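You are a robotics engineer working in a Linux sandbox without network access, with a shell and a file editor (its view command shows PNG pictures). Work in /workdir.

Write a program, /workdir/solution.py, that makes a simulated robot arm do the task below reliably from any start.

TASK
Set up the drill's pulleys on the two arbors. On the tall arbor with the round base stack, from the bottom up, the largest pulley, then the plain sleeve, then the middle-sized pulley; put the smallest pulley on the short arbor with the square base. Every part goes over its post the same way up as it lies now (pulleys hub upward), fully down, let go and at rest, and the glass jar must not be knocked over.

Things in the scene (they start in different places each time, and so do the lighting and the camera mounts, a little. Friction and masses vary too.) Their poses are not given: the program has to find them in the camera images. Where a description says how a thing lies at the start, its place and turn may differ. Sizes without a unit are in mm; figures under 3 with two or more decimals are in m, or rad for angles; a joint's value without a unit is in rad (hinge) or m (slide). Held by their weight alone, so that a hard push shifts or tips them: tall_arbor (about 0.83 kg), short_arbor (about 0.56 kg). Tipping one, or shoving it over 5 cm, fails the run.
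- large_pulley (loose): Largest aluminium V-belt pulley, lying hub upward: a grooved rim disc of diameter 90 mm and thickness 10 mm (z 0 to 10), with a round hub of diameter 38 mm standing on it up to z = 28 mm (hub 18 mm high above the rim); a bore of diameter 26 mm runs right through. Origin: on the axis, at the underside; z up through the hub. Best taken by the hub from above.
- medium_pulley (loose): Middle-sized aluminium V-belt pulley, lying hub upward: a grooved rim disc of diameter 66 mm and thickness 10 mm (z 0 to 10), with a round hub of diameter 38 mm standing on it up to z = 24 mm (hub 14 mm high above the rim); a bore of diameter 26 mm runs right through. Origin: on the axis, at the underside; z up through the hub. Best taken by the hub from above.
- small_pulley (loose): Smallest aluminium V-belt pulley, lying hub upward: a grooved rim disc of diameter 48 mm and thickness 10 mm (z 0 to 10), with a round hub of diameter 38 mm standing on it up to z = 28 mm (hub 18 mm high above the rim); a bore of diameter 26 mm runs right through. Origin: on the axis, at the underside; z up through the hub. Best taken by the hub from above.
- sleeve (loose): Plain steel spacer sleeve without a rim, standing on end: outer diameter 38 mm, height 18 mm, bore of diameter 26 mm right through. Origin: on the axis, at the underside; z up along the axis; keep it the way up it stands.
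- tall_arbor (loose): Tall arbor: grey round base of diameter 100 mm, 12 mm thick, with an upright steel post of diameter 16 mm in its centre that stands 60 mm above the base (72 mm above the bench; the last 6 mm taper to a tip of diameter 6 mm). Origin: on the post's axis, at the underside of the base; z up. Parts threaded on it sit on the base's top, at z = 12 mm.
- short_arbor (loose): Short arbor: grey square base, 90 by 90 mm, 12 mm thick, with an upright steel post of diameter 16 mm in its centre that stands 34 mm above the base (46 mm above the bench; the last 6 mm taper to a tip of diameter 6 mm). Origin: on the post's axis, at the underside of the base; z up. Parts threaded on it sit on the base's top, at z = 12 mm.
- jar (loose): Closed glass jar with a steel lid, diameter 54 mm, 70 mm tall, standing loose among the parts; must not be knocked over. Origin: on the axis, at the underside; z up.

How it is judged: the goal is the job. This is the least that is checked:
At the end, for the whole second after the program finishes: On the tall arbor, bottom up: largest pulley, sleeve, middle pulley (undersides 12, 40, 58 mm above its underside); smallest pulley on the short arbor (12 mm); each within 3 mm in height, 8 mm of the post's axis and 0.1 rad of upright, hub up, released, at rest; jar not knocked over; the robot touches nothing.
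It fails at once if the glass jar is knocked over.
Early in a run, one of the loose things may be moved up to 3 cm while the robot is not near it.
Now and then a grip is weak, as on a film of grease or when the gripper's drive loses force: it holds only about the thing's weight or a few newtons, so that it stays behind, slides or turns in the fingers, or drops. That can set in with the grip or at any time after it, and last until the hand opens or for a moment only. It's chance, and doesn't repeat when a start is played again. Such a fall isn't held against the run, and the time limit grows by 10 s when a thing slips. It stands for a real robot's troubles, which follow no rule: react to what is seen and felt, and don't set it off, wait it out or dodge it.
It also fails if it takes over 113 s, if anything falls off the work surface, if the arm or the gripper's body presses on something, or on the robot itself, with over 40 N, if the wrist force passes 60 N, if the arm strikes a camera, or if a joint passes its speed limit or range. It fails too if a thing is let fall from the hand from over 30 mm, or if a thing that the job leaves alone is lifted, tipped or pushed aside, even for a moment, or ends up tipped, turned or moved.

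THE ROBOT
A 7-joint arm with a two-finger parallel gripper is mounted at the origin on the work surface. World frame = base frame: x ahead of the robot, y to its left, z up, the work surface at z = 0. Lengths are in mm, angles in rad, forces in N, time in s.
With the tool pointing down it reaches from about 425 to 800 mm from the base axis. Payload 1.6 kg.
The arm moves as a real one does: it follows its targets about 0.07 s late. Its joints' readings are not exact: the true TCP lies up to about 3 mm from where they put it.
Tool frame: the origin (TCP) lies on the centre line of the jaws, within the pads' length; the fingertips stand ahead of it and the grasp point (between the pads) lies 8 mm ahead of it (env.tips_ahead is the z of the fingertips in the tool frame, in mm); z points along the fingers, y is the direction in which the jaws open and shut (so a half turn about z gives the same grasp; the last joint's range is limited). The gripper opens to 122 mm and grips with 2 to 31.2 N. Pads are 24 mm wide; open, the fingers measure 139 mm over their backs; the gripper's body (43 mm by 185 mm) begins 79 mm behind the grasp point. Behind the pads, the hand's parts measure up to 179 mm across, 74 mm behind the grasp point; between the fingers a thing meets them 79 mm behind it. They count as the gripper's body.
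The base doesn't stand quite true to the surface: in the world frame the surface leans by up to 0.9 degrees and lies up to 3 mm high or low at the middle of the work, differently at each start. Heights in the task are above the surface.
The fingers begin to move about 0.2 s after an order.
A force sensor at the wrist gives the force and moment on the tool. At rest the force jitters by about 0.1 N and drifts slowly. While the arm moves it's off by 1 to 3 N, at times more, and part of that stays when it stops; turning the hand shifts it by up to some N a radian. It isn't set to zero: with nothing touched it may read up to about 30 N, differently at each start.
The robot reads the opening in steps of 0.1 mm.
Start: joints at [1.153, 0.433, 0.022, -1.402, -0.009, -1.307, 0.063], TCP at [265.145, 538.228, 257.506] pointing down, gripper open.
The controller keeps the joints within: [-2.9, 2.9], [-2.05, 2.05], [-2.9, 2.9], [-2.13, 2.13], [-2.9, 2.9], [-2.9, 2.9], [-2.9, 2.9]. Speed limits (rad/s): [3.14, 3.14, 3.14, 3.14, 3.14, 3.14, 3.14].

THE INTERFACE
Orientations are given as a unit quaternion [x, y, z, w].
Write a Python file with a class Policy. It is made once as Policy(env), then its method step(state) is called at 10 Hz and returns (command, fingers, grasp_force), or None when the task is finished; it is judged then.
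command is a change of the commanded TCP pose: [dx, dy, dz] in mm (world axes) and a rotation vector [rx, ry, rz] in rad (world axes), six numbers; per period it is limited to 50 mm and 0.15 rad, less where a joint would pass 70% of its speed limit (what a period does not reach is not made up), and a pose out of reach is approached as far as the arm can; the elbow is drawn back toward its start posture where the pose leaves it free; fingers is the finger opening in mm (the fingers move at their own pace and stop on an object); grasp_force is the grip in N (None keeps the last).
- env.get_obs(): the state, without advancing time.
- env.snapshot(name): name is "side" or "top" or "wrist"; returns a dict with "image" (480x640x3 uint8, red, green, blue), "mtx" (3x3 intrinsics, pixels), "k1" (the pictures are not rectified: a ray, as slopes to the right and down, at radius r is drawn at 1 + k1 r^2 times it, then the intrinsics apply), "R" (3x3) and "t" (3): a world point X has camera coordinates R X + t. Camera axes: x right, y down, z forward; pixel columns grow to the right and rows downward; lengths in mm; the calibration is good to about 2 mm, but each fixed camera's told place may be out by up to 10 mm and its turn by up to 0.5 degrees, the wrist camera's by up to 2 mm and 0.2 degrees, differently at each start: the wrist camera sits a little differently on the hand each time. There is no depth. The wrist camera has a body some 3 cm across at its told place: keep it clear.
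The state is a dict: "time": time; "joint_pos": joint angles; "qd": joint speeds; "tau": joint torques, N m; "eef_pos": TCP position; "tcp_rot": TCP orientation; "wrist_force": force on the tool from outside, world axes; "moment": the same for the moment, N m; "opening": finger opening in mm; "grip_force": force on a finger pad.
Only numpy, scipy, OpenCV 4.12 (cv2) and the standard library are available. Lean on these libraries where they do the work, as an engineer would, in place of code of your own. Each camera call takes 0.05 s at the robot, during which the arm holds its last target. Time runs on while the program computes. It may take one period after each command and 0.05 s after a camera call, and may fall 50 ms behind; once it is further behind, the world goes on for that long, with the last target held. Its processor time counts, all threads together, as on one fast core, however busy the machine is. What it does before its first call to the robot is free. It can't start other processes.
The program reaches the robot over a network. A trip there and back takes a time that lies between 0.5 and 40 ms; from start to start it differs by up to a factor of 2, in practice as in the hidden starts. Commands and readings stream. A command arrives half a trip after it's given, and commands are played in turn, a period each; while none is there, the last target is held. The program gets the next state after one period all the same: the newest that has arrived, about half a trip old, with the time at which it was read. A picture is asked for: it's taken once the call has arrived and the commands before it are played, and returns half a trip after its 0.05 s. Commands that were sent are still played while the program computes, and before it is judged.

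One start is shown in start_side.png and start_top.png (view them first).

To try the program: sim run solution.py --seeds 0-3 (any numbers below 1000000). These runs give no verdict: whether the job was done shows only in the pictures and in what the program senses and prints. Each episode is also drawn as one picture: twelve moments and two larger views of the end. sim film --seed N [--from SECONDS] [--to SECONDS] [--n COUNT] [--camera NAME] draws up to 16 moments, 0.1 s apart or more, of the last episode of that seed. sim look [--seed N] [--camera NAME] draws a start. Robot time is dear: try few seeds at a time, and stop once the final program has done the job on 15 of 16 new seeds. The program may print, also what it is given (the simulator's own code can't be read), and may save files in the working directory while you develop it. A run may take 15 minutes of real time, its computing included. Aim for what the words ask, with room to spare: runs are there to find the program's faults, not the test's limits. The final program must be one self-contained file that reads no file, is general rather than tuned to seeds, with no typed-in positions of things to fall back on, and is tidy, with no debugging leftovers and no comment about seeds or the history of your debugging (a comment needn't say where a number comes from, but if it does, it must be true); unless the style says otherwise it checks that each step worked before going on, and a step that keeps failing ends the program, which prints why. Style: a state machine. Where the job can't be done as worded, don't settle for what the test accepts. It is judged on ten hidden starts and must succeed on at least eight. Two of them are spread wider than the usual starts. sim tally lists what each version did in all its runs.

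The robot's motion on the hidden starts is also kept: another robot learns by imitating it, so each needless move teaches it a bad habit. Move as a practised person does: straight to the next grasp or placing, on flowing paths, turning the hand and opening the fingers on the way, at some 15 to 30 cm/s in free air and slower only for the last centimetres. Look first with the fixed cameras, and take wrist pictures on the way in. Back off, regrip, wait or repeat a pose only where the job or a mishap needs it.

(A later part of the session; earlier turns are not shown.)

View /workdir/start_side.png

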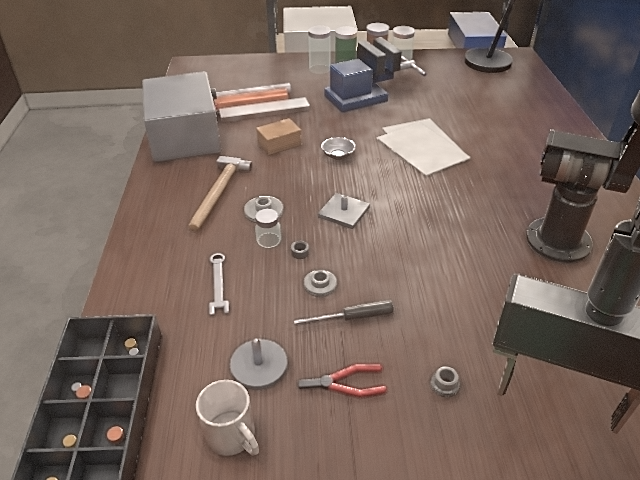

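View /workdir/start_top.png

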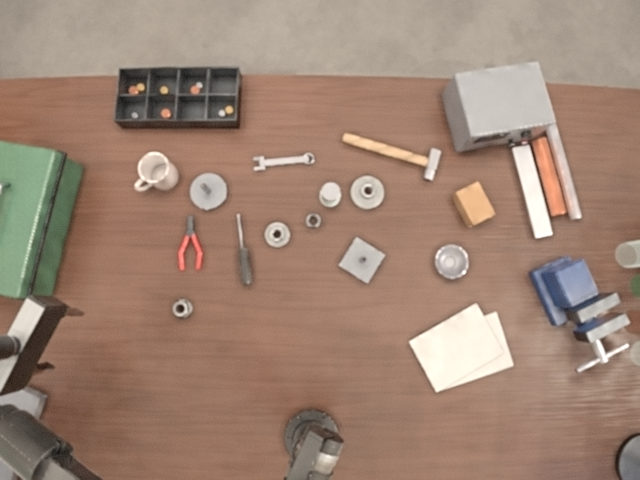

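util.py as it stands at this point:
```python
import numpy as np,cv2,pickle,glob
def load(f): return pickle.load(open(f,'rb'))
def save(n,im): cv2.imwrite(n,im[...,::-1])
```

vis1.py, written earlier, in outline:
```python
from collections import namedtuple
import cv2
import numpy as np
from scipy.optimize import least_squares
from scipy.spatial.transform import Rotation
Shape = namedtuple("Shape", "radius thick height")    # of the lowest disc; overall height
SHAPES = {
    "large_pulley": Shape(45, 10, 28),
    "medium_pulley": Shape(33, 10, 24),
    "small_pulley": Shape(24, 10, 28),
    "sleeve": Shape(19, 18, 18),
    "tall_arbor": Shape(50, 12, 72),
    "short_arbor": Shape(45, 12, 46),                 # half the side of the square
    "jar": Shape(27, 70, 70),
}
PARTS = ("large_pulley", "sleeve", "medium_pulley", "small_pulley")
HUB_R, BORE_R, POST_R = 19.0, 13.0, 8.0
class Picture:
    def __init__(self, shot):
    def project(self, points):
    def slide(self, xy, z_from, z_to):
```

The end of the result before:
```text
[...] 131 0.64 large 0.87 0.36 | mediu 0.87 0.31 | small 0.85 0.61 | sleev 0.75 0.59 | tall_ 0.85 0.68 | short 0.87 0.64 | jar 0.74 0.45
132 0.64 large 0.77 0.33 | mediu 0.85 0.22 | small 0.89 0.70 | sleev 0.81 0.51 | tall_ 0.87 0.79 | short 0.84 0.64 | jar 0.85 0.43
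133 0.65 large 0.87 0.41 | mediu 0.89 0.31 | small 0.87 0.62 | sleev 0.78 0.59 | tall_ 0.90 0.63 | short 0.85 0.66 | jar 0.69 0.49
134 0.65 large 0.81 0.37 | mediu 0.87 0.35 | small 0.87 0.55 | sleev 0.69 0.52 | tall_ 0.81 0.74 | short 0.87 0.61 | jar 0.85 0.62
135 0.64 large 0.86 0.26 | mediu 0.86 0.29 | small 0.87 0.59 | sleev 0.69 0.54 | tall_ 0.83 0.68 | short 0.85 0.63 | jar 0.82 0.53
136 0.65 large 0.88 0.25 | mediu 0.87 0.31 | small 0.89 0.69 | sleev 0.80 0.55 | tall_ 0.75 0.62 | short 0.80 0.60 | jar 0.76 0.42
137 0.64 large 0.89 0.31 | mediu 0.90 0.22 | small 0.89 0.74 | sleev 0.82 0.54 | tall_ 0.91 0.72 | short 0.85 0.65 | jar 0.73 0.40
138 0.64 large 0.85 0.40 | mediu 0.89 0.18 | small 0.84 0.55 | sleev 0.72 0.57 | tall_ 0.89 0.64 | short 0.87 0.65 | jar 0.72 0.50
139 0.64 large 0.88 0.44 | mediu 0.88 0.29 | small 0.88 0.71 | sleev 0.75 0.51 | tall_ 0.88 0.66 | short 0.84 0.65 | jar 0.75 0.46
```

```bash
cd /workdir; cat vis1.py vis2.py > explore.py; cat >> explore.py <<'E'

import pickle,hashlib
class Policy:
    def __init__(s,env):
        s.env=env; s.g=None; s.log=[]; s.pics=[]
    def step(s,st):
        s.st=st
        if s.g is None: s.g=s.run()
        c=next(s.g,None)
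        s.log.append((st,s.pos.copy(),s.rot.as_quat()))
        if c is None: pickle.dump(dict(log=s.log,pics=s.pics,top=s.top,side=s.side),open(f'/workdir/data/e{s.h}.pkl','wb')); print(s.h)
        return c
    def snap(s,n,xy,tag): s.pics.append((n,xy,tag,s.env.snapshot('wrist'),s.st,s.env.get_obs()))
    def go(s,p,yaw,v,snaps=(),n=None):
        p0=s.pos.copy(); r0=s.rot; r1=Rotation.from_euler('z',yaw)*Rotation.from_euler('x',np.pi)
        dv=(r1*r0.inv()).as_rotvec()
        N=int(max(np.linalg.norm(p-p0)/v*15,np.linalg.norm(dv)*15,3))+1
        for i in range(1,N+1):
            u=i/N;u=u*u*(3-2*u); q=p0+(p-p0)*u; r=Rotation.from_rotvec(dv*u)*r0
            rr=np.hypot(*q[:2]); q[:2]*=max(1,min(440,np.hypot(*p[:2]))/rr)
            c=np.r_[q-s.pos,(r*s.rot.inv()).as_rotvec()]; s.pos=q;s.rot=r
            yield c,64,20
            if N-i in snaps: s.snap(n,p[:2],'mv')
    def run(s):
        s.pos=s.st['eef_pos'].copy(); s.rot=Rotation.from_quat(s.st['tcp_rot'])
        s.top=s.env.snapshot('top'); s.side=s.env.snapshot('side'); s.h=hashlib.md5(s.top['t'].tobytes()).hexdigest()[:6]
        o=Overview(Picture(s.top)); P={n:o.candidates(n)[0][1] for n in SHAPES if n!='jar'}
        for n in sorted(P,key=lambda n:-P[n][1]):
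            xy=P[n]; yaw=np.arctan2(xy[1],xy[0])
            yield from s.go(np.r_[xy,135],yaw,280,(3,),n)
            yield from s.go(np.r_[xy,105 if 'arbor' in n else 68],yaw,200)
            for _ in range(2): yield np.zeros(6),64,20
            s.snap(n,xy,'rest')
            yield from s.go(np.r_[xy,135],yaw,250)
E
sim run explore.py --seeds 0-1
```

```text
seed 0: ran (17.38 s, 0.33 s of it while the program computed)
  peaks (forces smoothed over 0.04 s; joint_speed as a share of its limit): {'wrist_N': 4.06, 'joint_speed': 0.26}
  printed:
    23e874
seed 1: ran (17.05 s, 0.3 s of it while the program computed)
  peaks (forces smoothed over 0.04 s; joint_speed as a share of its limit): {'wrist_N': 4.26, 'joint_speed': 0.32}
  printed:
    cd4149
seed 0 drawn, picture: /workdir/pics/film_6_0.png
seed 1 drawn, picture: /workdir/pics/film_6_1.png
2 run
```

```bash
cd /workdir; cat > t2.py <<'E'
from util import *
from vis1 import *
np.set_printoptions(precision=2,suppress=True,linewidth=200)
for k,h in enumerate(['23e874','cd4149']):
  d=load(f'data/e{h}.pkl')
  o=[p[3]['image'] for p in d['pics']]
  save(f'm{k}.png',np.vstack([np.hstack(o[i:i+3]) for i in range(0,12,3)]))
  for n,xy,tag,sh,s0,s1 in d['pics']:
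    p=Picture(sh);T=Rotation.from_quat(s1['tcp_rot']).as_matrix()
    print(n,xy,tag,s0['time'],s1['time'],T.T@(p.eye-s1['eef_pos']))
for st,p,q in d['log'][:70]: print('%.2f'%st['time'],p,st['eef_pos']-p,(Rotation.from_quat(st['tcp_rot'])*Rotation.from_quat(q).inv()).as_rotvec()*57.3,st['wrist_force'],st['opening'],st['joint_pos'][[3,6]])
E
python3 t2.py
```

View /workdir/m0.png

View /workdir/m1.png

```text
sleeve [640.  307.5] mv 2.65 2.725 [  75.09  -26.82 -132.76]
sleeve [640.  307.5] rest 3.825 3.8917 [  78.79  -19.16 -131.51]
small_pulley [552.5 137.5] mv 5.1917 5.2583 [  86.24  -28.11 -131.17]
small_pulley [552.5 137.5] rest 6.3583 6.425 [  78.78  -19.2  -131.3 ]
short_arbor [427.5  52.5] mv 7.525 7.5917 [  89.4   -24.7  -131.19]
short_arbor [427.5  52.5] rest 8.4917 8.5583 [  78.78  -19.06 -131.11]
large_pulley [627.5 -25. ] mv 9.8583 9.9333 [  67.59  -24.1  -131.1 ]
large_pulley [627.5 -25. ] rest 11.0333 11.1 [  78.85  -19.23 -131.43]
tall_arbor [ 542.5 -162.5] mv 12.2 12.2667 [  82.67  -32.59 -131.25]
tall_arbor [ 542.5 -162.5] rest 13.1667 13.2333 [  78.76  -19.1  -131.31]
medium_pulley [ 637.5 -307.5] mv 14.3333 14.4 [  69.06  -26.36 -131.16]
medium_pulley [ 637.5 -307.5] rest 15.5 15.5667 [  78.9   -19.56 -131.51]
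sleeve [427.5 232.5] mv 2.125 2.1917 [  78.45  -27.88 -134.23]
sleeve [427.5 232.5] rest 3.2917 3.3583 [  78.94  -19.28 -131.05]
small_pulley [540.  217.5] mv 4.2583 4.325 [  68.56  -26.43 -130.99]
small_pulley [540.  217.5] rest 5.425 5.4917 [  79.05  -19.46 -131.42]
large_pulley [455.  70.] mv 6.6917 6.7583 [  85.63  -28.76 -130.95]
large_pulley [455.  70.] rest 7.8583 7.925 [  78.92  -19.2  -131.38]
tall_arbor [702.5   2.5] mv 9.525 9.5917 [  69.06  -22.73 -131.07]
tall_arbor [702.5   2.5] rest 10.4917 10.5667 [  79.    -20.43 -131.62]
medium_pulley [ 485. -155.] mv 12.1667 12.2333 [  84.01  -28.88 -130.99]
medium_pulley [ 485. -155.] rest 13.3333 13.4 [  78.82  -19.13 -131.32]
short_arbor [ 367.5 -207.5] mv 14.3 14.3667 [  87.34  -31.03 -131.06]
short_arbor [ 367.5 -207.5] rest 15.2667 15.3333 [  78.85  -18.95 -131.17]
0.00 [260.05 536.7  253.22] [-1.22  2.22  0.86] [0.   0.   0.26] [ 0.8  -5.23 -2.36] 121.905 [-1.41  0.06]
0.53 [263.55 530.34 250.75] [-4.52  8.44  3.62] [ 0.03 -0.    0.99] [ 0.94 -4.9  -2.44] 121.905 [-1.41  0.06]
0.62 [269.07 520.31 246.85] [-8.57 17.23  8.02] [ 0.26 -0.11  1.95] [ 0.22 -4.01 -2.19] 121.905 [-1.41  0.06]
0.72 [276.37 507.06 241.7 ] [-9.24 22.2  10.92] [ 0.18 -0.32  2.53] [ 0.37 -4.69 -3.43] 112.58999999999999 [-1.43  0.06]
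0.82 [285.18 491.04 235.48] [-9.77 26.16 13.28] [ 0.13 -0.42  2.92] [ 0.43 -4.77 -2.4 ] 94.36500000000001 [-1.46  0.07]
0.93 [295.26 472.74 228.37] [-11.19  30.    15.14] [ 0.12 -0.43  3.31] [ 0.01 -4.6  -2.77] 74.92500000000001 [-1.49  0.07]
1.02 [306.35 452.59 220.54] [-12.76  33.36  16.68] [ 0.1  -0.43  3.69] [ 0.1  -4.91 -2.31] 65.33999999999999 [-1.52  0.07]
1.12 [318.2  431.06 212.17] [-14.13  36.04  17.9 ] [ 0.09 -0.44  3.99] [ 0.23 -4.85 -2.53] 64.125 [-1.56  0.07]
1.23 [330.55 408.62 203.45] [-15.04  37.91  18.82] [ 0.08 -0.45  4.14] [-0.08 -4.86 -2.23] 63.99 [-1.6   0.07]
1.32 [343.16 385.71 194.54] [-15.61  38.95  19.4 ] [ 0.05 -0.45  4.22] [ 0.7  -4.68 -1.87] 63.99 [-1.64  0.07]
1.43 [355.77 362.81 185.64] [-15.8   39.14  19.64] [ 0.01 -0.44  4.25] [ 1.92 -4.45 -2.76] 63.99 [-1.67  0.06]
1.52 [368.13 340.36 176.92] [-15.67  38.42  19.55] [-0.05 -0.4   4.19] [ 0.72 -4.99 -2.02] 63.99 [-1.71  0.06]
1.62 [379.98 318.83 168.55] [-15.21  36.85  19.12] [-0.12 -0.35  4.03] [ 0.08 -4.45 -2.83] 63.99 [-1.74  0.05]
1.73 [391.07 298.69 160.72] [-14.37  34.53  18.63] [-0.15 -0.32  3.78] [-0.17 -5.28 -2.62] 63.99 [-1.76  0.04]
1.82 [401.14 280.38 153.61] [-13.02  31.44  19.15] [-0.07 -0.38  3.44] [ 0.87 -4.56 -1.59] 63.99 [-1.78  0.03]
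1.93 [409.96 264.37 147.39] [-11.03  27.68  19.84] [ 0.05 -0.51  3.  ] [ 1.09 -5.38 -1.84] 63.99 [-1.8   0.02]
2.02 [417.25 251.12 142.23] [-8.58 23.16 18.56] [ 0.08 -0.55  2.45] [ 0.24 -5.34 -2.69] 63.99 [-1.81  0.01]
2.12 [422.78 241.08 138.33] [-5.11 17.71 16.48] [ 0.1  -0.62  1.8 ] [ 0.16 -4.58 -2.14] 63.99 [-1.82 -0.  ]
2.29 [426.28 234.72 135.86] [ 1.36  7.05 12.14] [-0.04 -0.63  0.3 ] [ 0.59 -4.93 -1.22] 63.99 [-1.83 -0.01]
2.39 [427.5 232.5 135. ] [2.07 9.38 7.66] [ 0.08 -0.71  0.93] [ 0.46 -4.51 -1.98] 63.99 [-1.83 -0.02]
2.49 [427.5  232.5  130.04] [4.2  0.78 9.69] [-0.19 -0.32  0.05] [ 0.01 -4.57 -2.67] 63.99 [-1.84 -0.02]
2.59 [427.5  232.5  117.63] [ 8.86 -5.99 20.34] [-0.31 -0.61 -0.94] [ 1.47 -6.08 -1.87] 63.99 [-1.84 -0.01]
2.69 [427.5 232.5 101.5] [ 7.25 -1.74 29.2 ] [-0.17 -0.56 -0.68] [ 0.84 -5.64 -1.26] 63.99 [-1.85 -0.01]
2.79 [427.5  232.5   85.37] [ 4.37  3.17 31.57] [-0.1  -0.41 -0.01] [-0.72 -3.78 -1.26] 63.99 [-1.86 -0.02]
2.89 [427.5  232.5   72.96] [ 4.73  1.58 27.66] [-0.24 -0.39 -0.05] [-0.08 -5.05 -1.94] 63.99 [-1.88 -0.02]
2.99 [427.5 232.5  68. ] [ 4.52  1.23 17.14] [-0.28 -0.33 -0.07] [-0.07 -5.4  -2.79] 63.99 [-1.89 -0.02]
3.09 [427.5 232.5  68. ] [4.17 1.35 6.36] [-0.29 -0.28 -0.04] [ 0.24 -4.82 -3.67] 63.99 [-1.9  -0.03]
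3.19 [427.5 232.5  68. ] [4.81 1.27 2.98] [-0.24 -0.37 -0.05] [ 0.73 -5.09 -3.01] 63.99 [-1.91 -0.03]
3.29 [427.5  232.5   74.97] [ 5.72  0.72 -3.94] [-0.17 -0.44 -0.16] [ 0.97 -4.78 -2.44] 63.99 [-1.91 -0.03]
3.46 [427.5  232.5   91.58] [  6.11  -0.39 -20.63] [-0.24 -0.41 -0.23] [ 0.57 -5.26 -2.36] 63.99 [-1.91 -0.03]
3.56 [427.5  232.5  111.42] [  2.32  -2.82 -34.58] [-0.62  0.24 -0.28] [ 0.09 -5.4  -4.19] 63.99 [-1.9  -0.02]
3.66 [427.5  232.5  128.03] [  2.45  -2.99 -33.84] [-0.6   0.31 -0.32] [ 0.4  -5.25 -3.42] 63.99 [-1.89 -0.01]
3.76 [427.5 232.5 135. ] [  4.18  -1.65 -21.26] [-0.37 -0.   -0.29] [ 0.94 -4.85 -2.57] 63.99 [-1.87 -0.01]
3.86 [433.73 231.67 135.  ] [-1.4  -1.   -6.33] [-0.31 -0.11  0.04] [ 0.37 -5.07 -1.8 ] 63.99 [-1.85 -0.  ]
3.96 [449.8  229.53 135.  ] [-17.41   1.     0.25] [-0.4   0.11  0.92] [-1.8  -5.15 -2.04] 63.99 [-1.84 -0.  ]
4.06 [471.78 226.6  135.  ] [-29.98   2.94   4.2 ] [-0.23 -0.26  1.61] [-0.69 -4.78 -1.77] 63.99 [-1.82 -0.  ]
4.16 [495.72 223.4  135.  ] [-34.57   3.87   5.84] [-0.21 -0.59  2.03] [ 0.32 -5.   -1.87] 63.99 [-1.78 -0.01]
4.26 [517.7  220.47 135.  ] [-34.32   3.74   6.01] [-0.24 -0.6   2.  ] [ 0.33 -6.06 -2.22] 63.99 [-1.73 -0.01]
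4.42 [533.77 218.33 135.  ] [-25.87  -5.33   6.52] [-0.52 -0.23  0.65] [-4.13 -8.04 -0.67] 63.99 [-1.68 -0.01]
4.53 [540.  217.5 135. ] [-10.85  -0.61   5.34] [-0.14 -0.77  0.78] [ 1.08 -4.1  -1.97] 63.99 [-1.63 -0.01]
4.62 [540.   217.5  130.04] [ 2.73 -1.37 10.09] [-0.1  -0.88  0.08] [ 3.52 -4.67 -3.2 ] 63.99 [-1.6  -0.01]
4.72 [540.   217.5  117.63] [ 8.3  -4.82 21.31] [-0.13 -0.75 -0.59] [ 1.6  -4.79 -1.72] 63.99 [-1.59 -0.01]
4.83 [540.  217.5 101.5] [ 8.85 -3.33 32.04] [-0.14 -0.68 -0.56] [ 0.82 -4.93 -1.95] 63.99 [-1.59 -0.  ]
4.92 [540.   217.5   85.37] [ 8.83  1.85 34.29] [-0.   -0.88 -0.14] [ 0.3  -4.94 -2.65] 63.99 [-1.6 -0. ]
5.03 [540.   217.5   72.96] [ 4.71  5.07 29.49] [-0.13 -0.35  0.27] [-0.47 -4.56 -2.43] 63.99 [-1.62 -0.  ]
5.12 [540.  217.5  68. ] [ 5.73  4.12 18.99] [-0.18 -0.47  0.2 ] [ 0.85 -5.6  -2.24] 63.99 [-1.63 -0.  ]
5.22 [540.  217.5  68. ] [5.02 2.92 7.59] [-0.23 -0.32  0.08] [ 0.55 -4.66 -3.08] 63.99 [-1.64 -0.  ]
5.33 [540.  217.5  68. ] [5.41 1.82 3.77] [-0.24 -0.35 -0.03] [ 0.31 -5.08 -2.45] 63.99 [-1.65 -0.  ]
5.42 [540.   217.5   74.97] [ 6.3   0.67 -3.37] [-0.24 -0.44 -0.15] [ 0.61 -5.24 -2.36] 63.99 [-1.65  0.  ]
5.59 [540.   217.5   91.58] [  6.21  -0.61 -20.57] [-0.3  -0.35 -0.27] [ 0.66 -4.87 -2.4 ] 63.99 [-1.65  0.  ]
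5.69 [540.   217.5  111.42] [  2.59  -2.35 -36.38] [-0.58  0.3  -0.32] [ 0.21 -5.33 -4.58] 63.99 [-1.65  0.01]
5.79 [540.   217.5  128.03] [  2.3   -2.91 -34.88] [-0.64  0.4  -0.34] [ 0.42 -4.85 -3.03] 63.99 [-1.64  0.01]
5.89 [540.  217.5 135. ] [  5.    -1.87 -21.65] [-0.44 -0.11 -0.34] [ 0.29 -4.97 -2.45] 63.99 [-1.62  0.01]
5.99 [537.62 213.37 135.  ] [ 7.17  2.15 -6.44] [-0.44 -0.09  0.03] [-0.34 -5.59 -1.57] 63.99 [-1.6   0.02]
6.09 [531.16 202.16 135.  ] [13.69 13.32  0.08] [-0.31 -0.25  0.96] [ 0.55 -4.57 -2.6 ] 63.99 [-1.6   0.02]
6.19 [521.64 185.64 135.  ] [22.65 26.39  2.8 ] [-0.13 -0.62  2.08] [ 1.16 -3.93 -1.79] 63.99 [-1.61  0.02]
6.29 [510.08 165.58 135.  ] [25.8  35.32  2.78] [-0.13 -0.51  2.96] [ 1.36 -4.28 -2.78] 63.99 [-1.64  0.02]
6.39 [497.5  143.75 135.  ] [28.73 39.06  3.32] [-0.18 -0.54  3.34] [ 0.4  -4.15 -2.35] 63.99 [-1.68  0.02]
6.49 [484.92 121.92 135.  ] [29.69 39.9   3.74] [-0.21 -0.55  3.41] [ 0.65 -5.3  -2.95] 63.99 [-1.73  0.02]
6.59 [473.36 101.86 135.  ] [28.54 37.62  4.13] [-0.26 -0.5   3.13] [ 0.21 -5.13 -2.54] 63.99 [-1.77  0.02]
6.69 [463.84  85.34 135.  ] [24.27 31.9   4.44] [-0.36 -0.19  2.67] [-1.21 -6.25 -1.07] 63.99 [-1.82  0.02]
6.86 [457.38  74.13 135.  ] [24.1  17.78  4.62] [-0.46 -0.94  1.16] [ 3.51 -5.02 -2.45] 63.99 [-1.85  0.02]
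6.96 [455.  70. 135.] [11.97 14.35  3.73] [-0.28 -0.08  0.81] [-1.68 -4.13 -2.58] 63.99 [-1.88  0.01]
7.06 [455.    70.   130.04] [7.54 3.93 8.97] [-0.3  -0.24  0.05] [-0.56 -5.32 -2.2 ] 63.99 [-1.9   0.01]
7.16 [455.    70.   117.63] [ 7.11 -4.73 20.33] [-0.41 -0.46 -0.81] [ 0.53 -6.11 -2.45] 63.99 [-1.91  0.01]
7.26 [455.   70.  101.5] [ 7.75 -2.51 32.41] [-0.24 -0.87 -0.62] [ 0.58 -6.18 -1.08] 63.99 [-1.91  0.01]
7.36 [455.    70.    85.37] [ 7.4   2.09 34.94] [-0.11 -0.9  -0.05] [-0.74 -3.85 -1.59] 63.99 [-1.93 -0.  ]
7.46 [455.    70.    72.96] [ 6.52  0.76 31.05] [-0.24 -0.7  -0.09] [ 0.61 -5.36 -1.51] 63.99 [-1.95 -0.01]
7.56 [455.  70.  68.] [ 6.38  0.47 20.67] [-0.26 -0.64 -0.12] [-0.   -5.52 -2.81] 63.99 [-1.96 -0.01]
7.66 [455.  70.  68.] [6.13 0.53 9.76] [-0.28 -0.56 -0.12] [-0.32 -5.56 -2.64] 63.99 [-1.97 -0.01]
```

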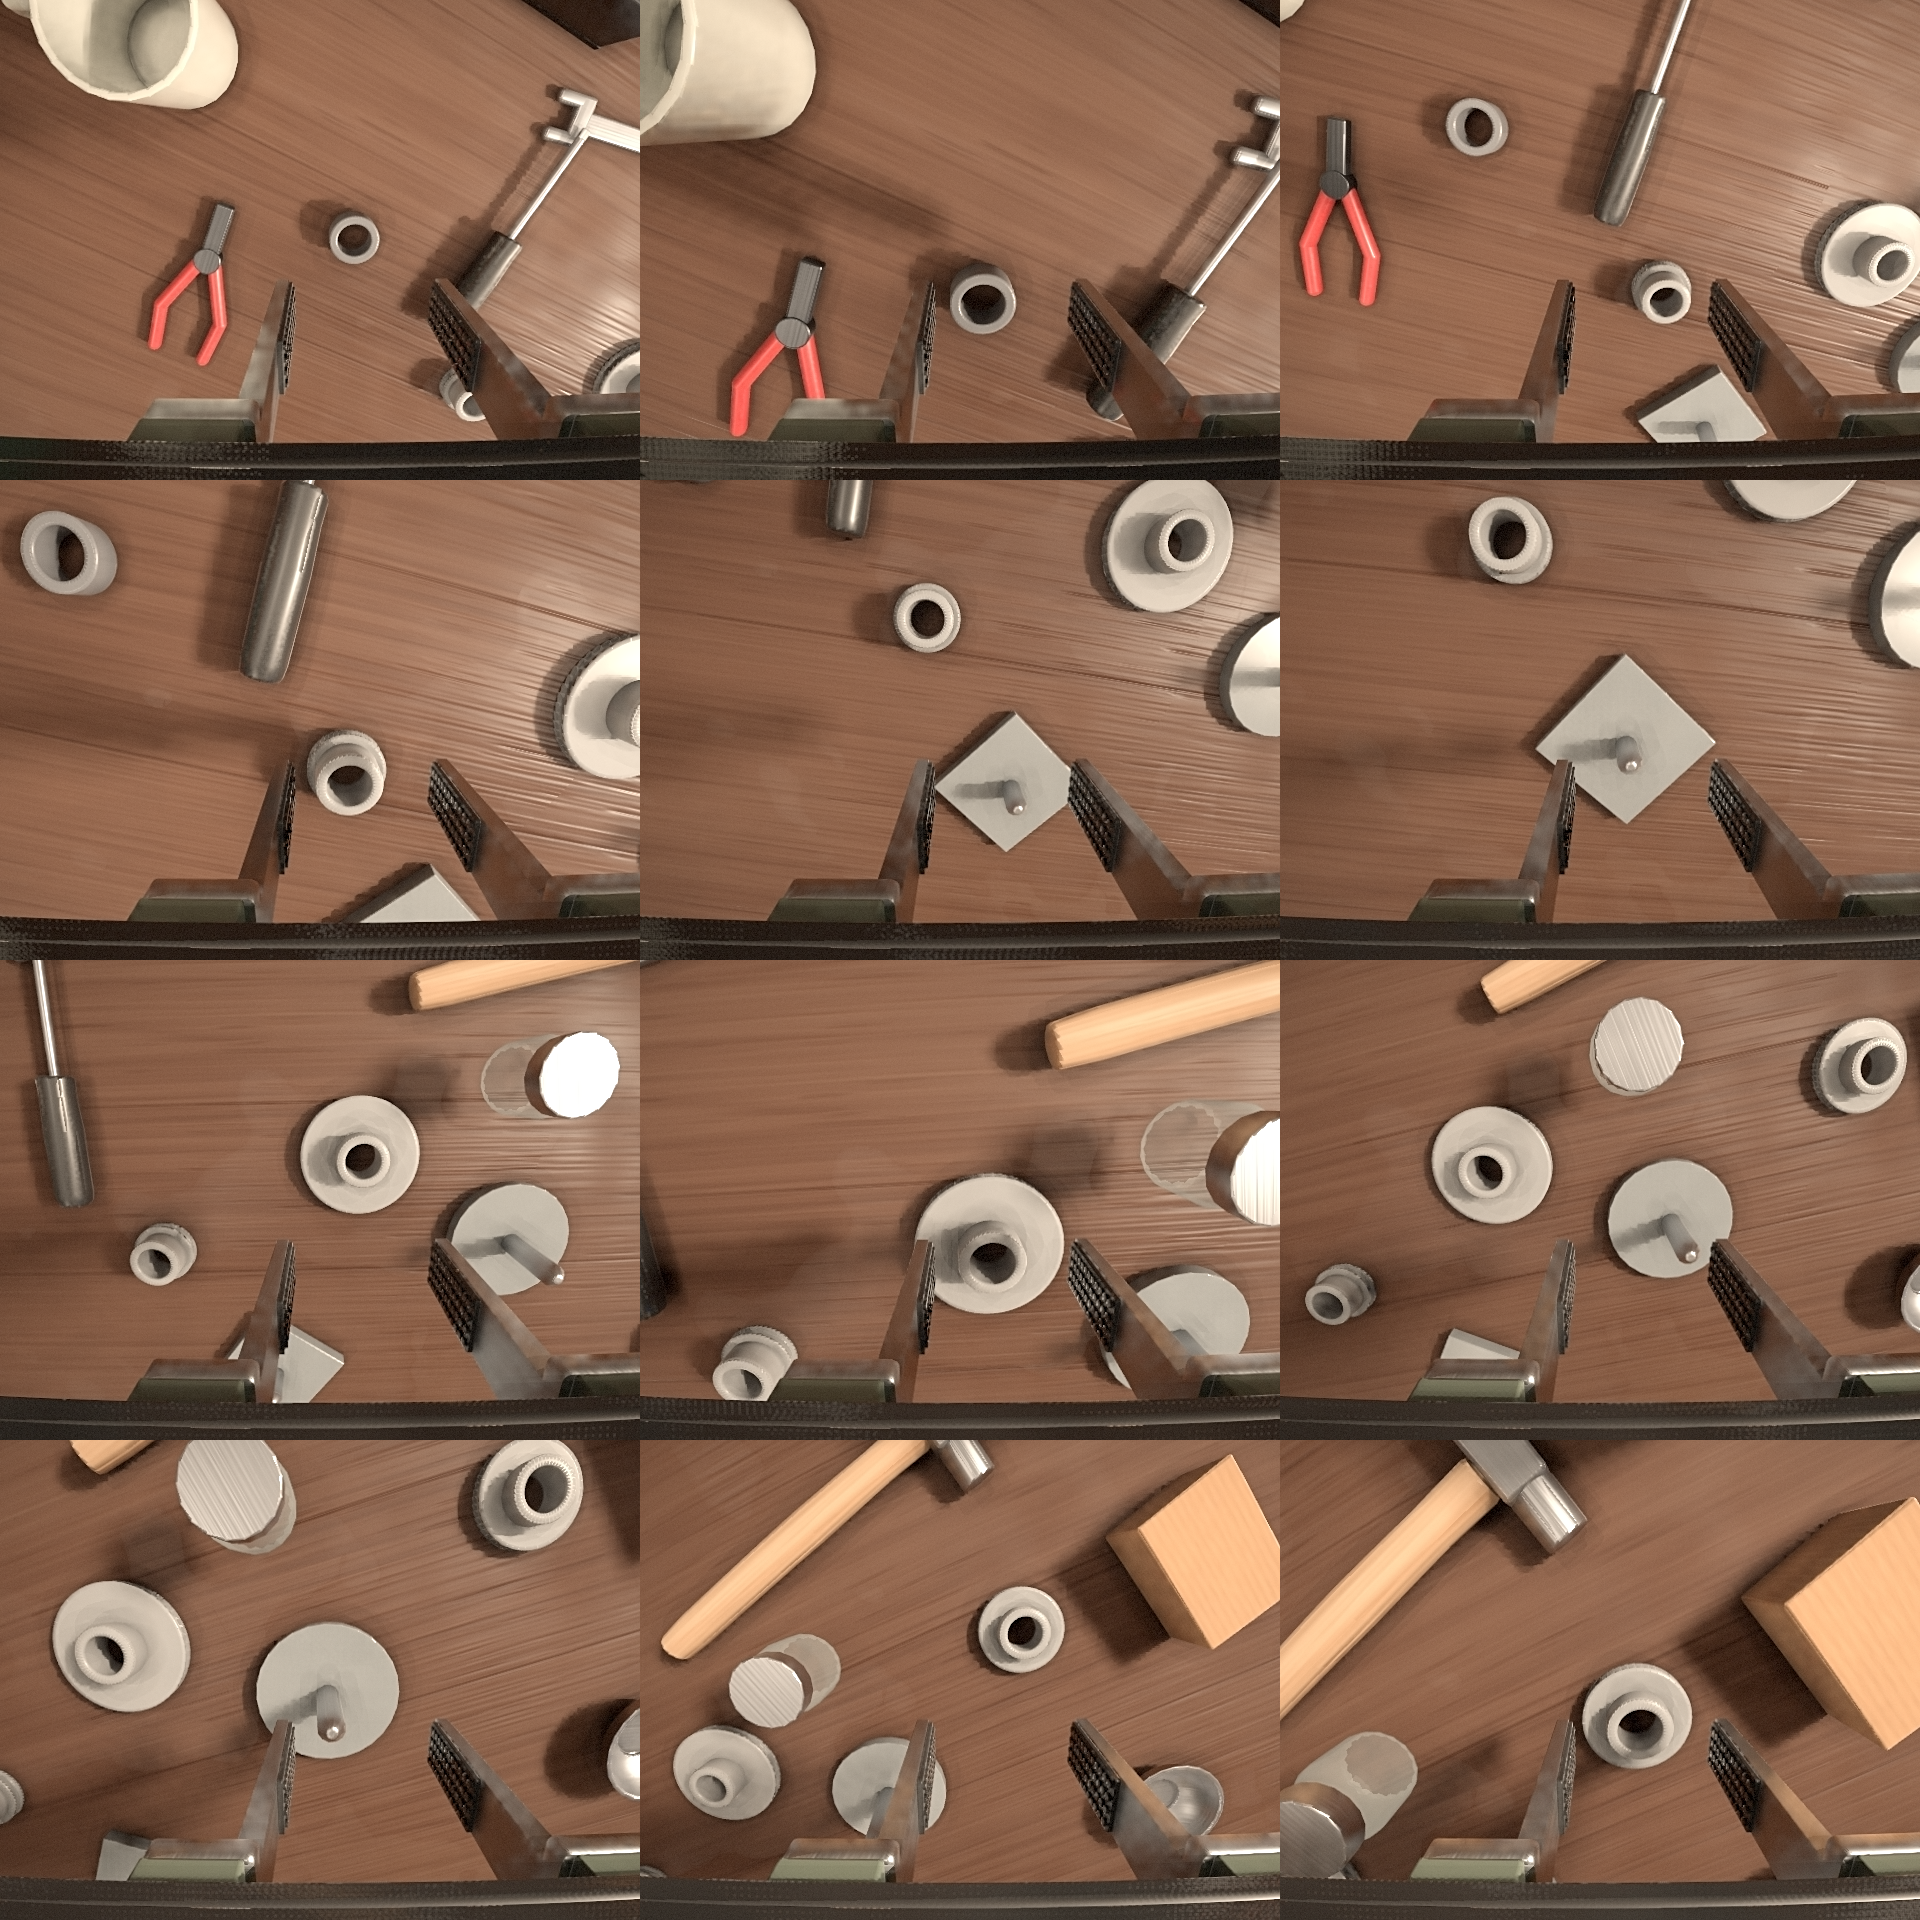

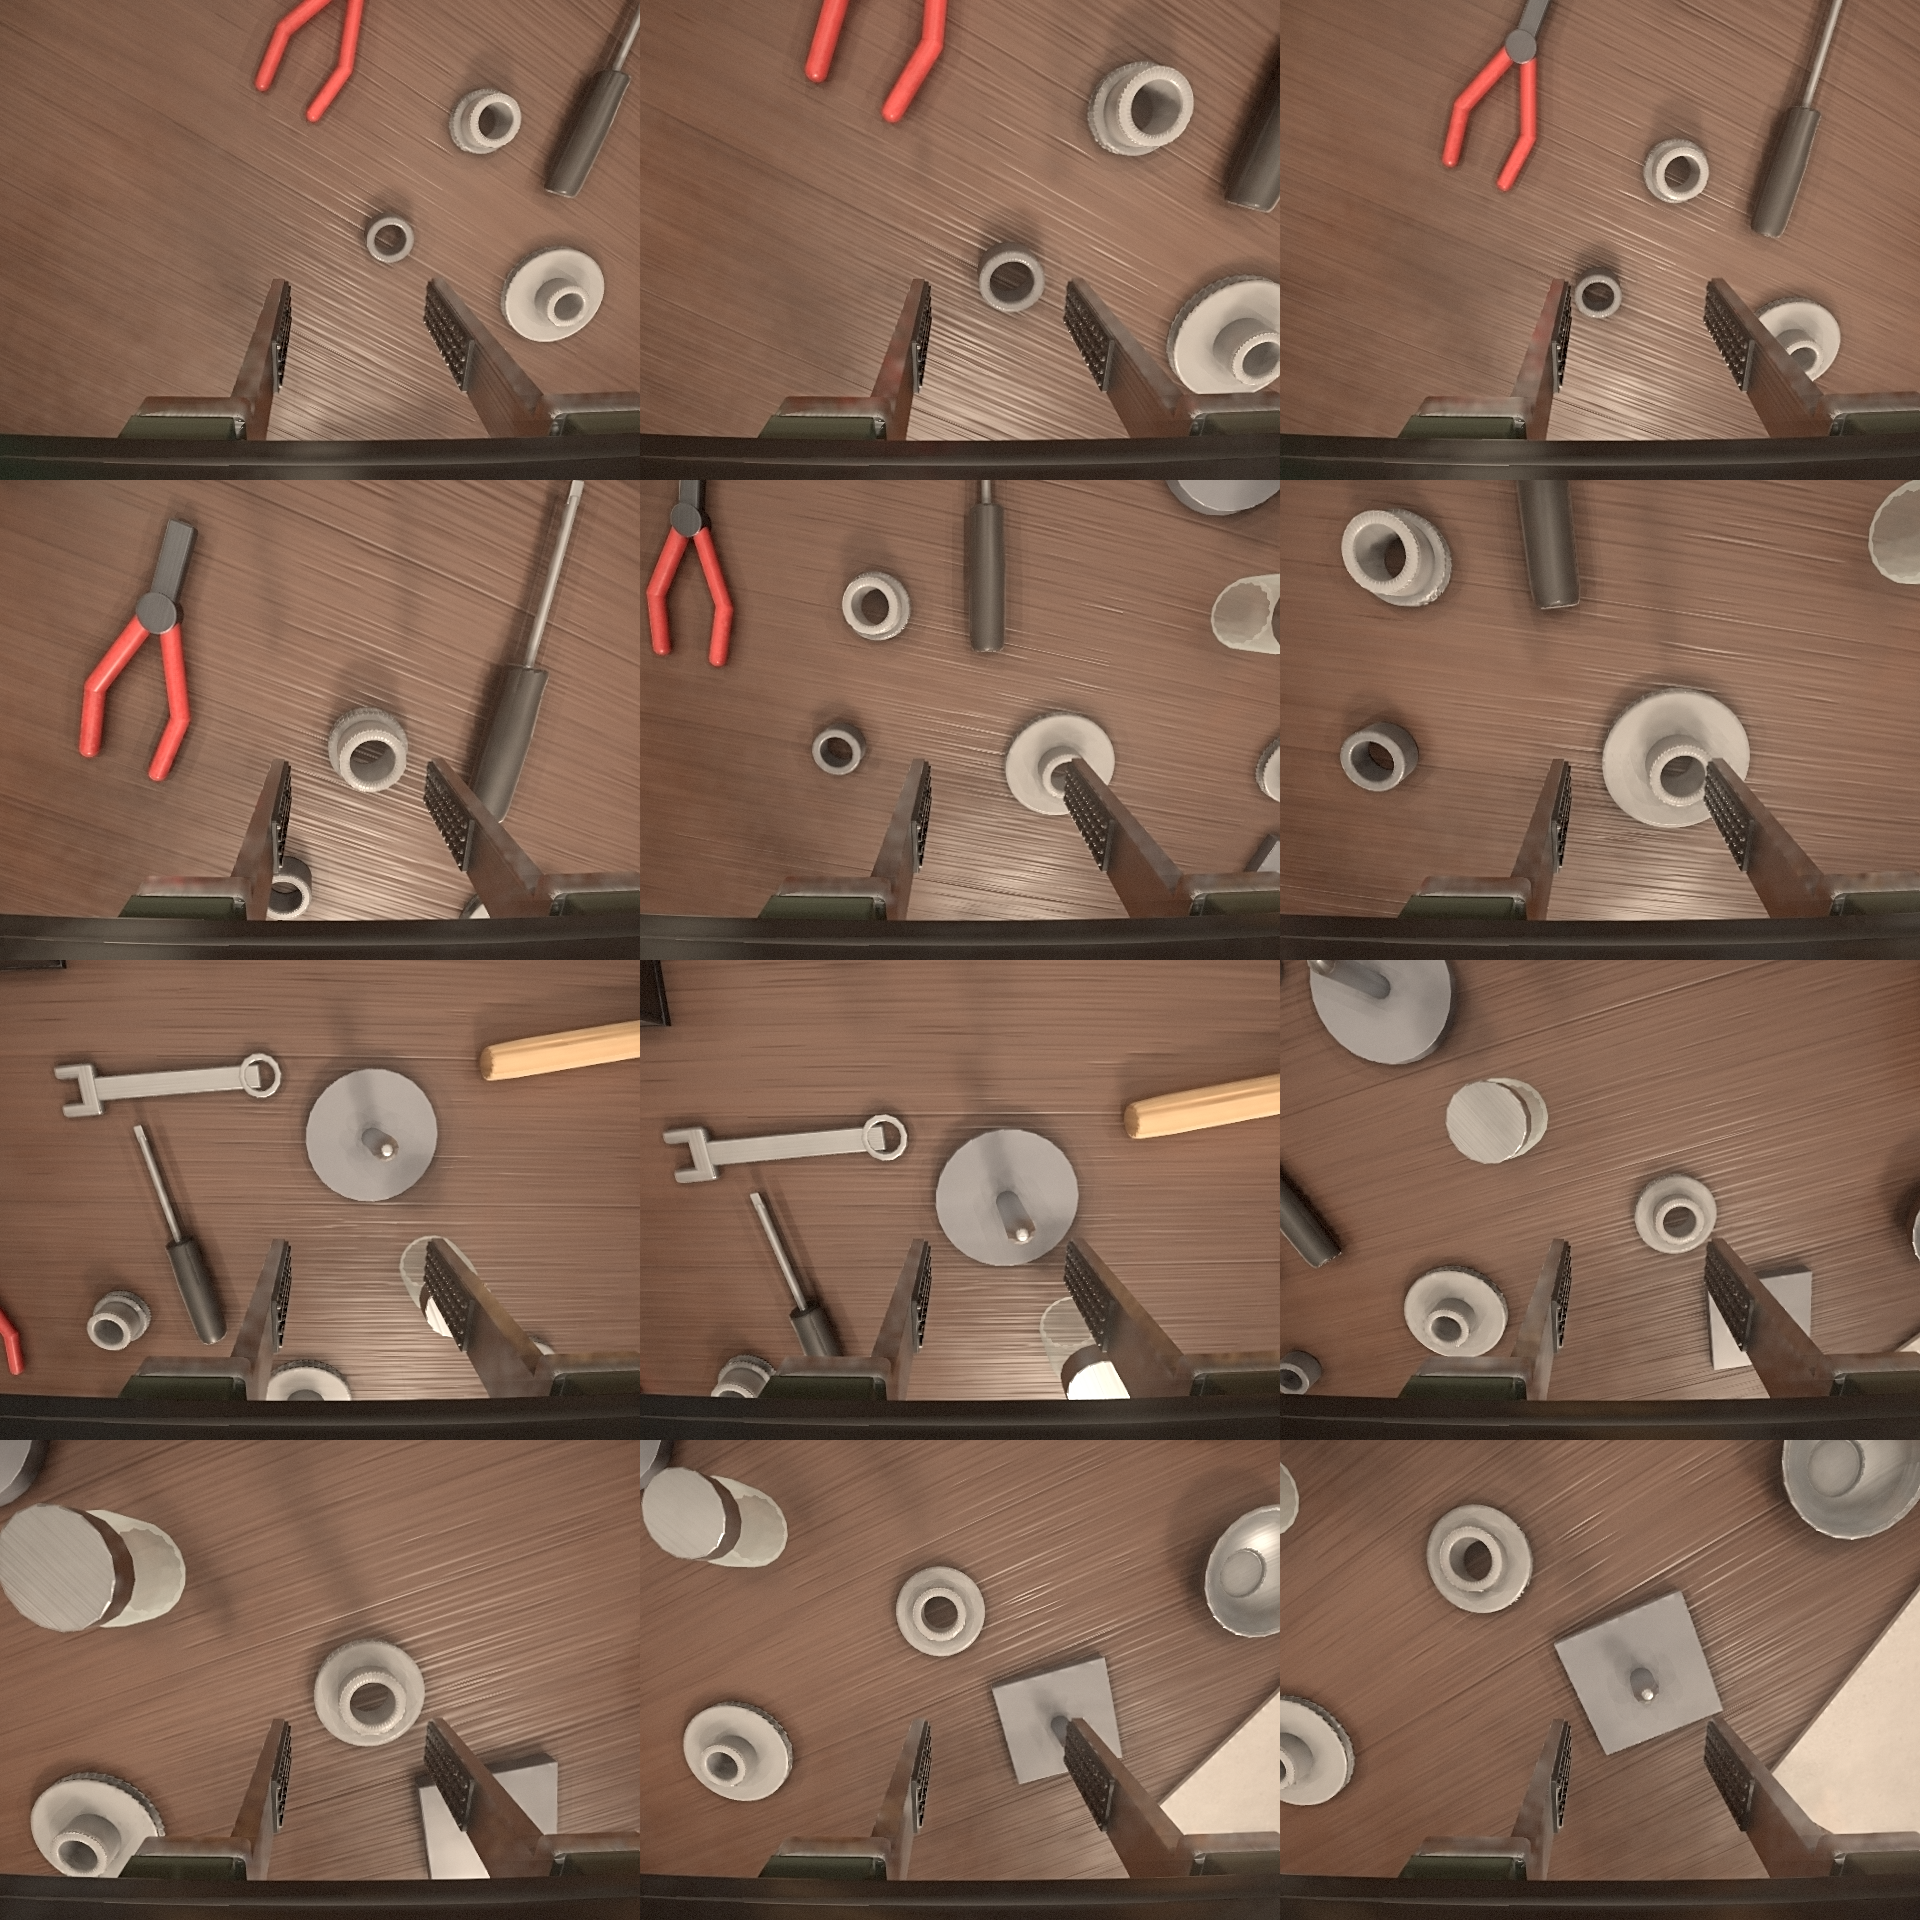

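```bash
cd /workdir; cat > t3.py <<'E'
from util import *
import matplotlib; matplotlib.use('Agg'); import matplotlib.pyplot as plt
E
python3 t3.py; cat > plot.py <<'E'
import numpy as np,cv2
def plot(name,t,panels,W=1800,H=260):
    out=[]
    for title,Y in panels:
        Y=np.asarray(Y,float).reshape(len(t),-1); im=np.full((H,W,3),255,'u1'); lo,hi=np.nanmin(Y),np.nanmax(Y)+1e-6
        X=(t-t[0])/(t[-1]-t[0])*(W-60)+50; f=lambda y:H-15-(y-lo)/(hi-lo)*(H-35)
        for s in range(int(t[0])+1,int(t[-1])+1):
            x=int(np.interp(s,t,X));cv2.line(im,(x,0),(x,H),(225,)*3);cv2.putText(im,str(s),(x,H-2),0,.4,(0,0,0))
        for y in list(np.linspace(lo,hi,5))+([0] if lo<0<hi else []):
            cv2.line(im,(50,int(f(y))),(W,int(f(y))),(225,)*3 if y else (120,)*3);cv2.putText(im,'%.1f'%y,(0,int(f(y))),0,.4,(0,0,0))
        for k in range(Y.shape[1]): cv2.polylines(im,[np.c_[X,f(Y[:,k])].astype('i4')],False,[(0,0,255),(0,160,0),(255,0,0),(0,0,0)][k],1,cv2.LINE_AA)
        cv2.putText(im,title,(60,14),0,.5,(0,0,0));out.append(im)
    cv2.imwrite(name,np.vstack(out))
E
cat > t3.py <<'E'
from util import *
from plot import plot
P=[]
for h in ['23e874','cd4149']:
  L=load(f'data/e{h}.pkl')['log']
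  t=np.array([l[0]['time'] for l in L]);m=np.array([l[0]['eef_pos'] for l in L]);c=np.array([l[1] for l in L]);c=c-m[0]+[265.145,538.228,257.506]
  A=np.stack([c[5-k:len(c)-k] for k in range(1,5)],-1);y=m[5:]
  w=np.linalg.lstsq((A[...,1:]-A[...,:1]).reshape(-1,3),(y-A[...,0]).ravel(),rcond=None)[0];w=np.r_[1-w.sum(),w];print(w,m[0])
  P.append((t[5:],[('res',y-A@w),('vel',np.diff(c,axis=0)[4:]*10),('F',[l[0]['wrist_force'] for l in L[5:]])]))
plot('m0.png',*P[0]);plot('m1.png',*P[1]);cv2.imwrite('m.png',np.vstack([cv2.imread('m0.png'),cv2.imread('m1.png')]))
E
python3 t3.py
```

View /workdir/m.png

```text
[ 0.18997295  0.57241507  0.47288481 -0.23527282] [260.07834816 538.482309   254.07131551]
[ 0.19274113  0.58862723  0.39662413 -0.17799248] [258.82329834 538.92303683 254.08838041]
Traceback (most recent call last):
  File "/workdir/t3.py", line 2, in <module>
    import matplotlib; matplotlib.use('Agg'); import matplotlib.pyplot as plt
    ^^^^^^^^^^^^^^^^^
ModuleNotFoundError: No module named 'matplotlib'
```

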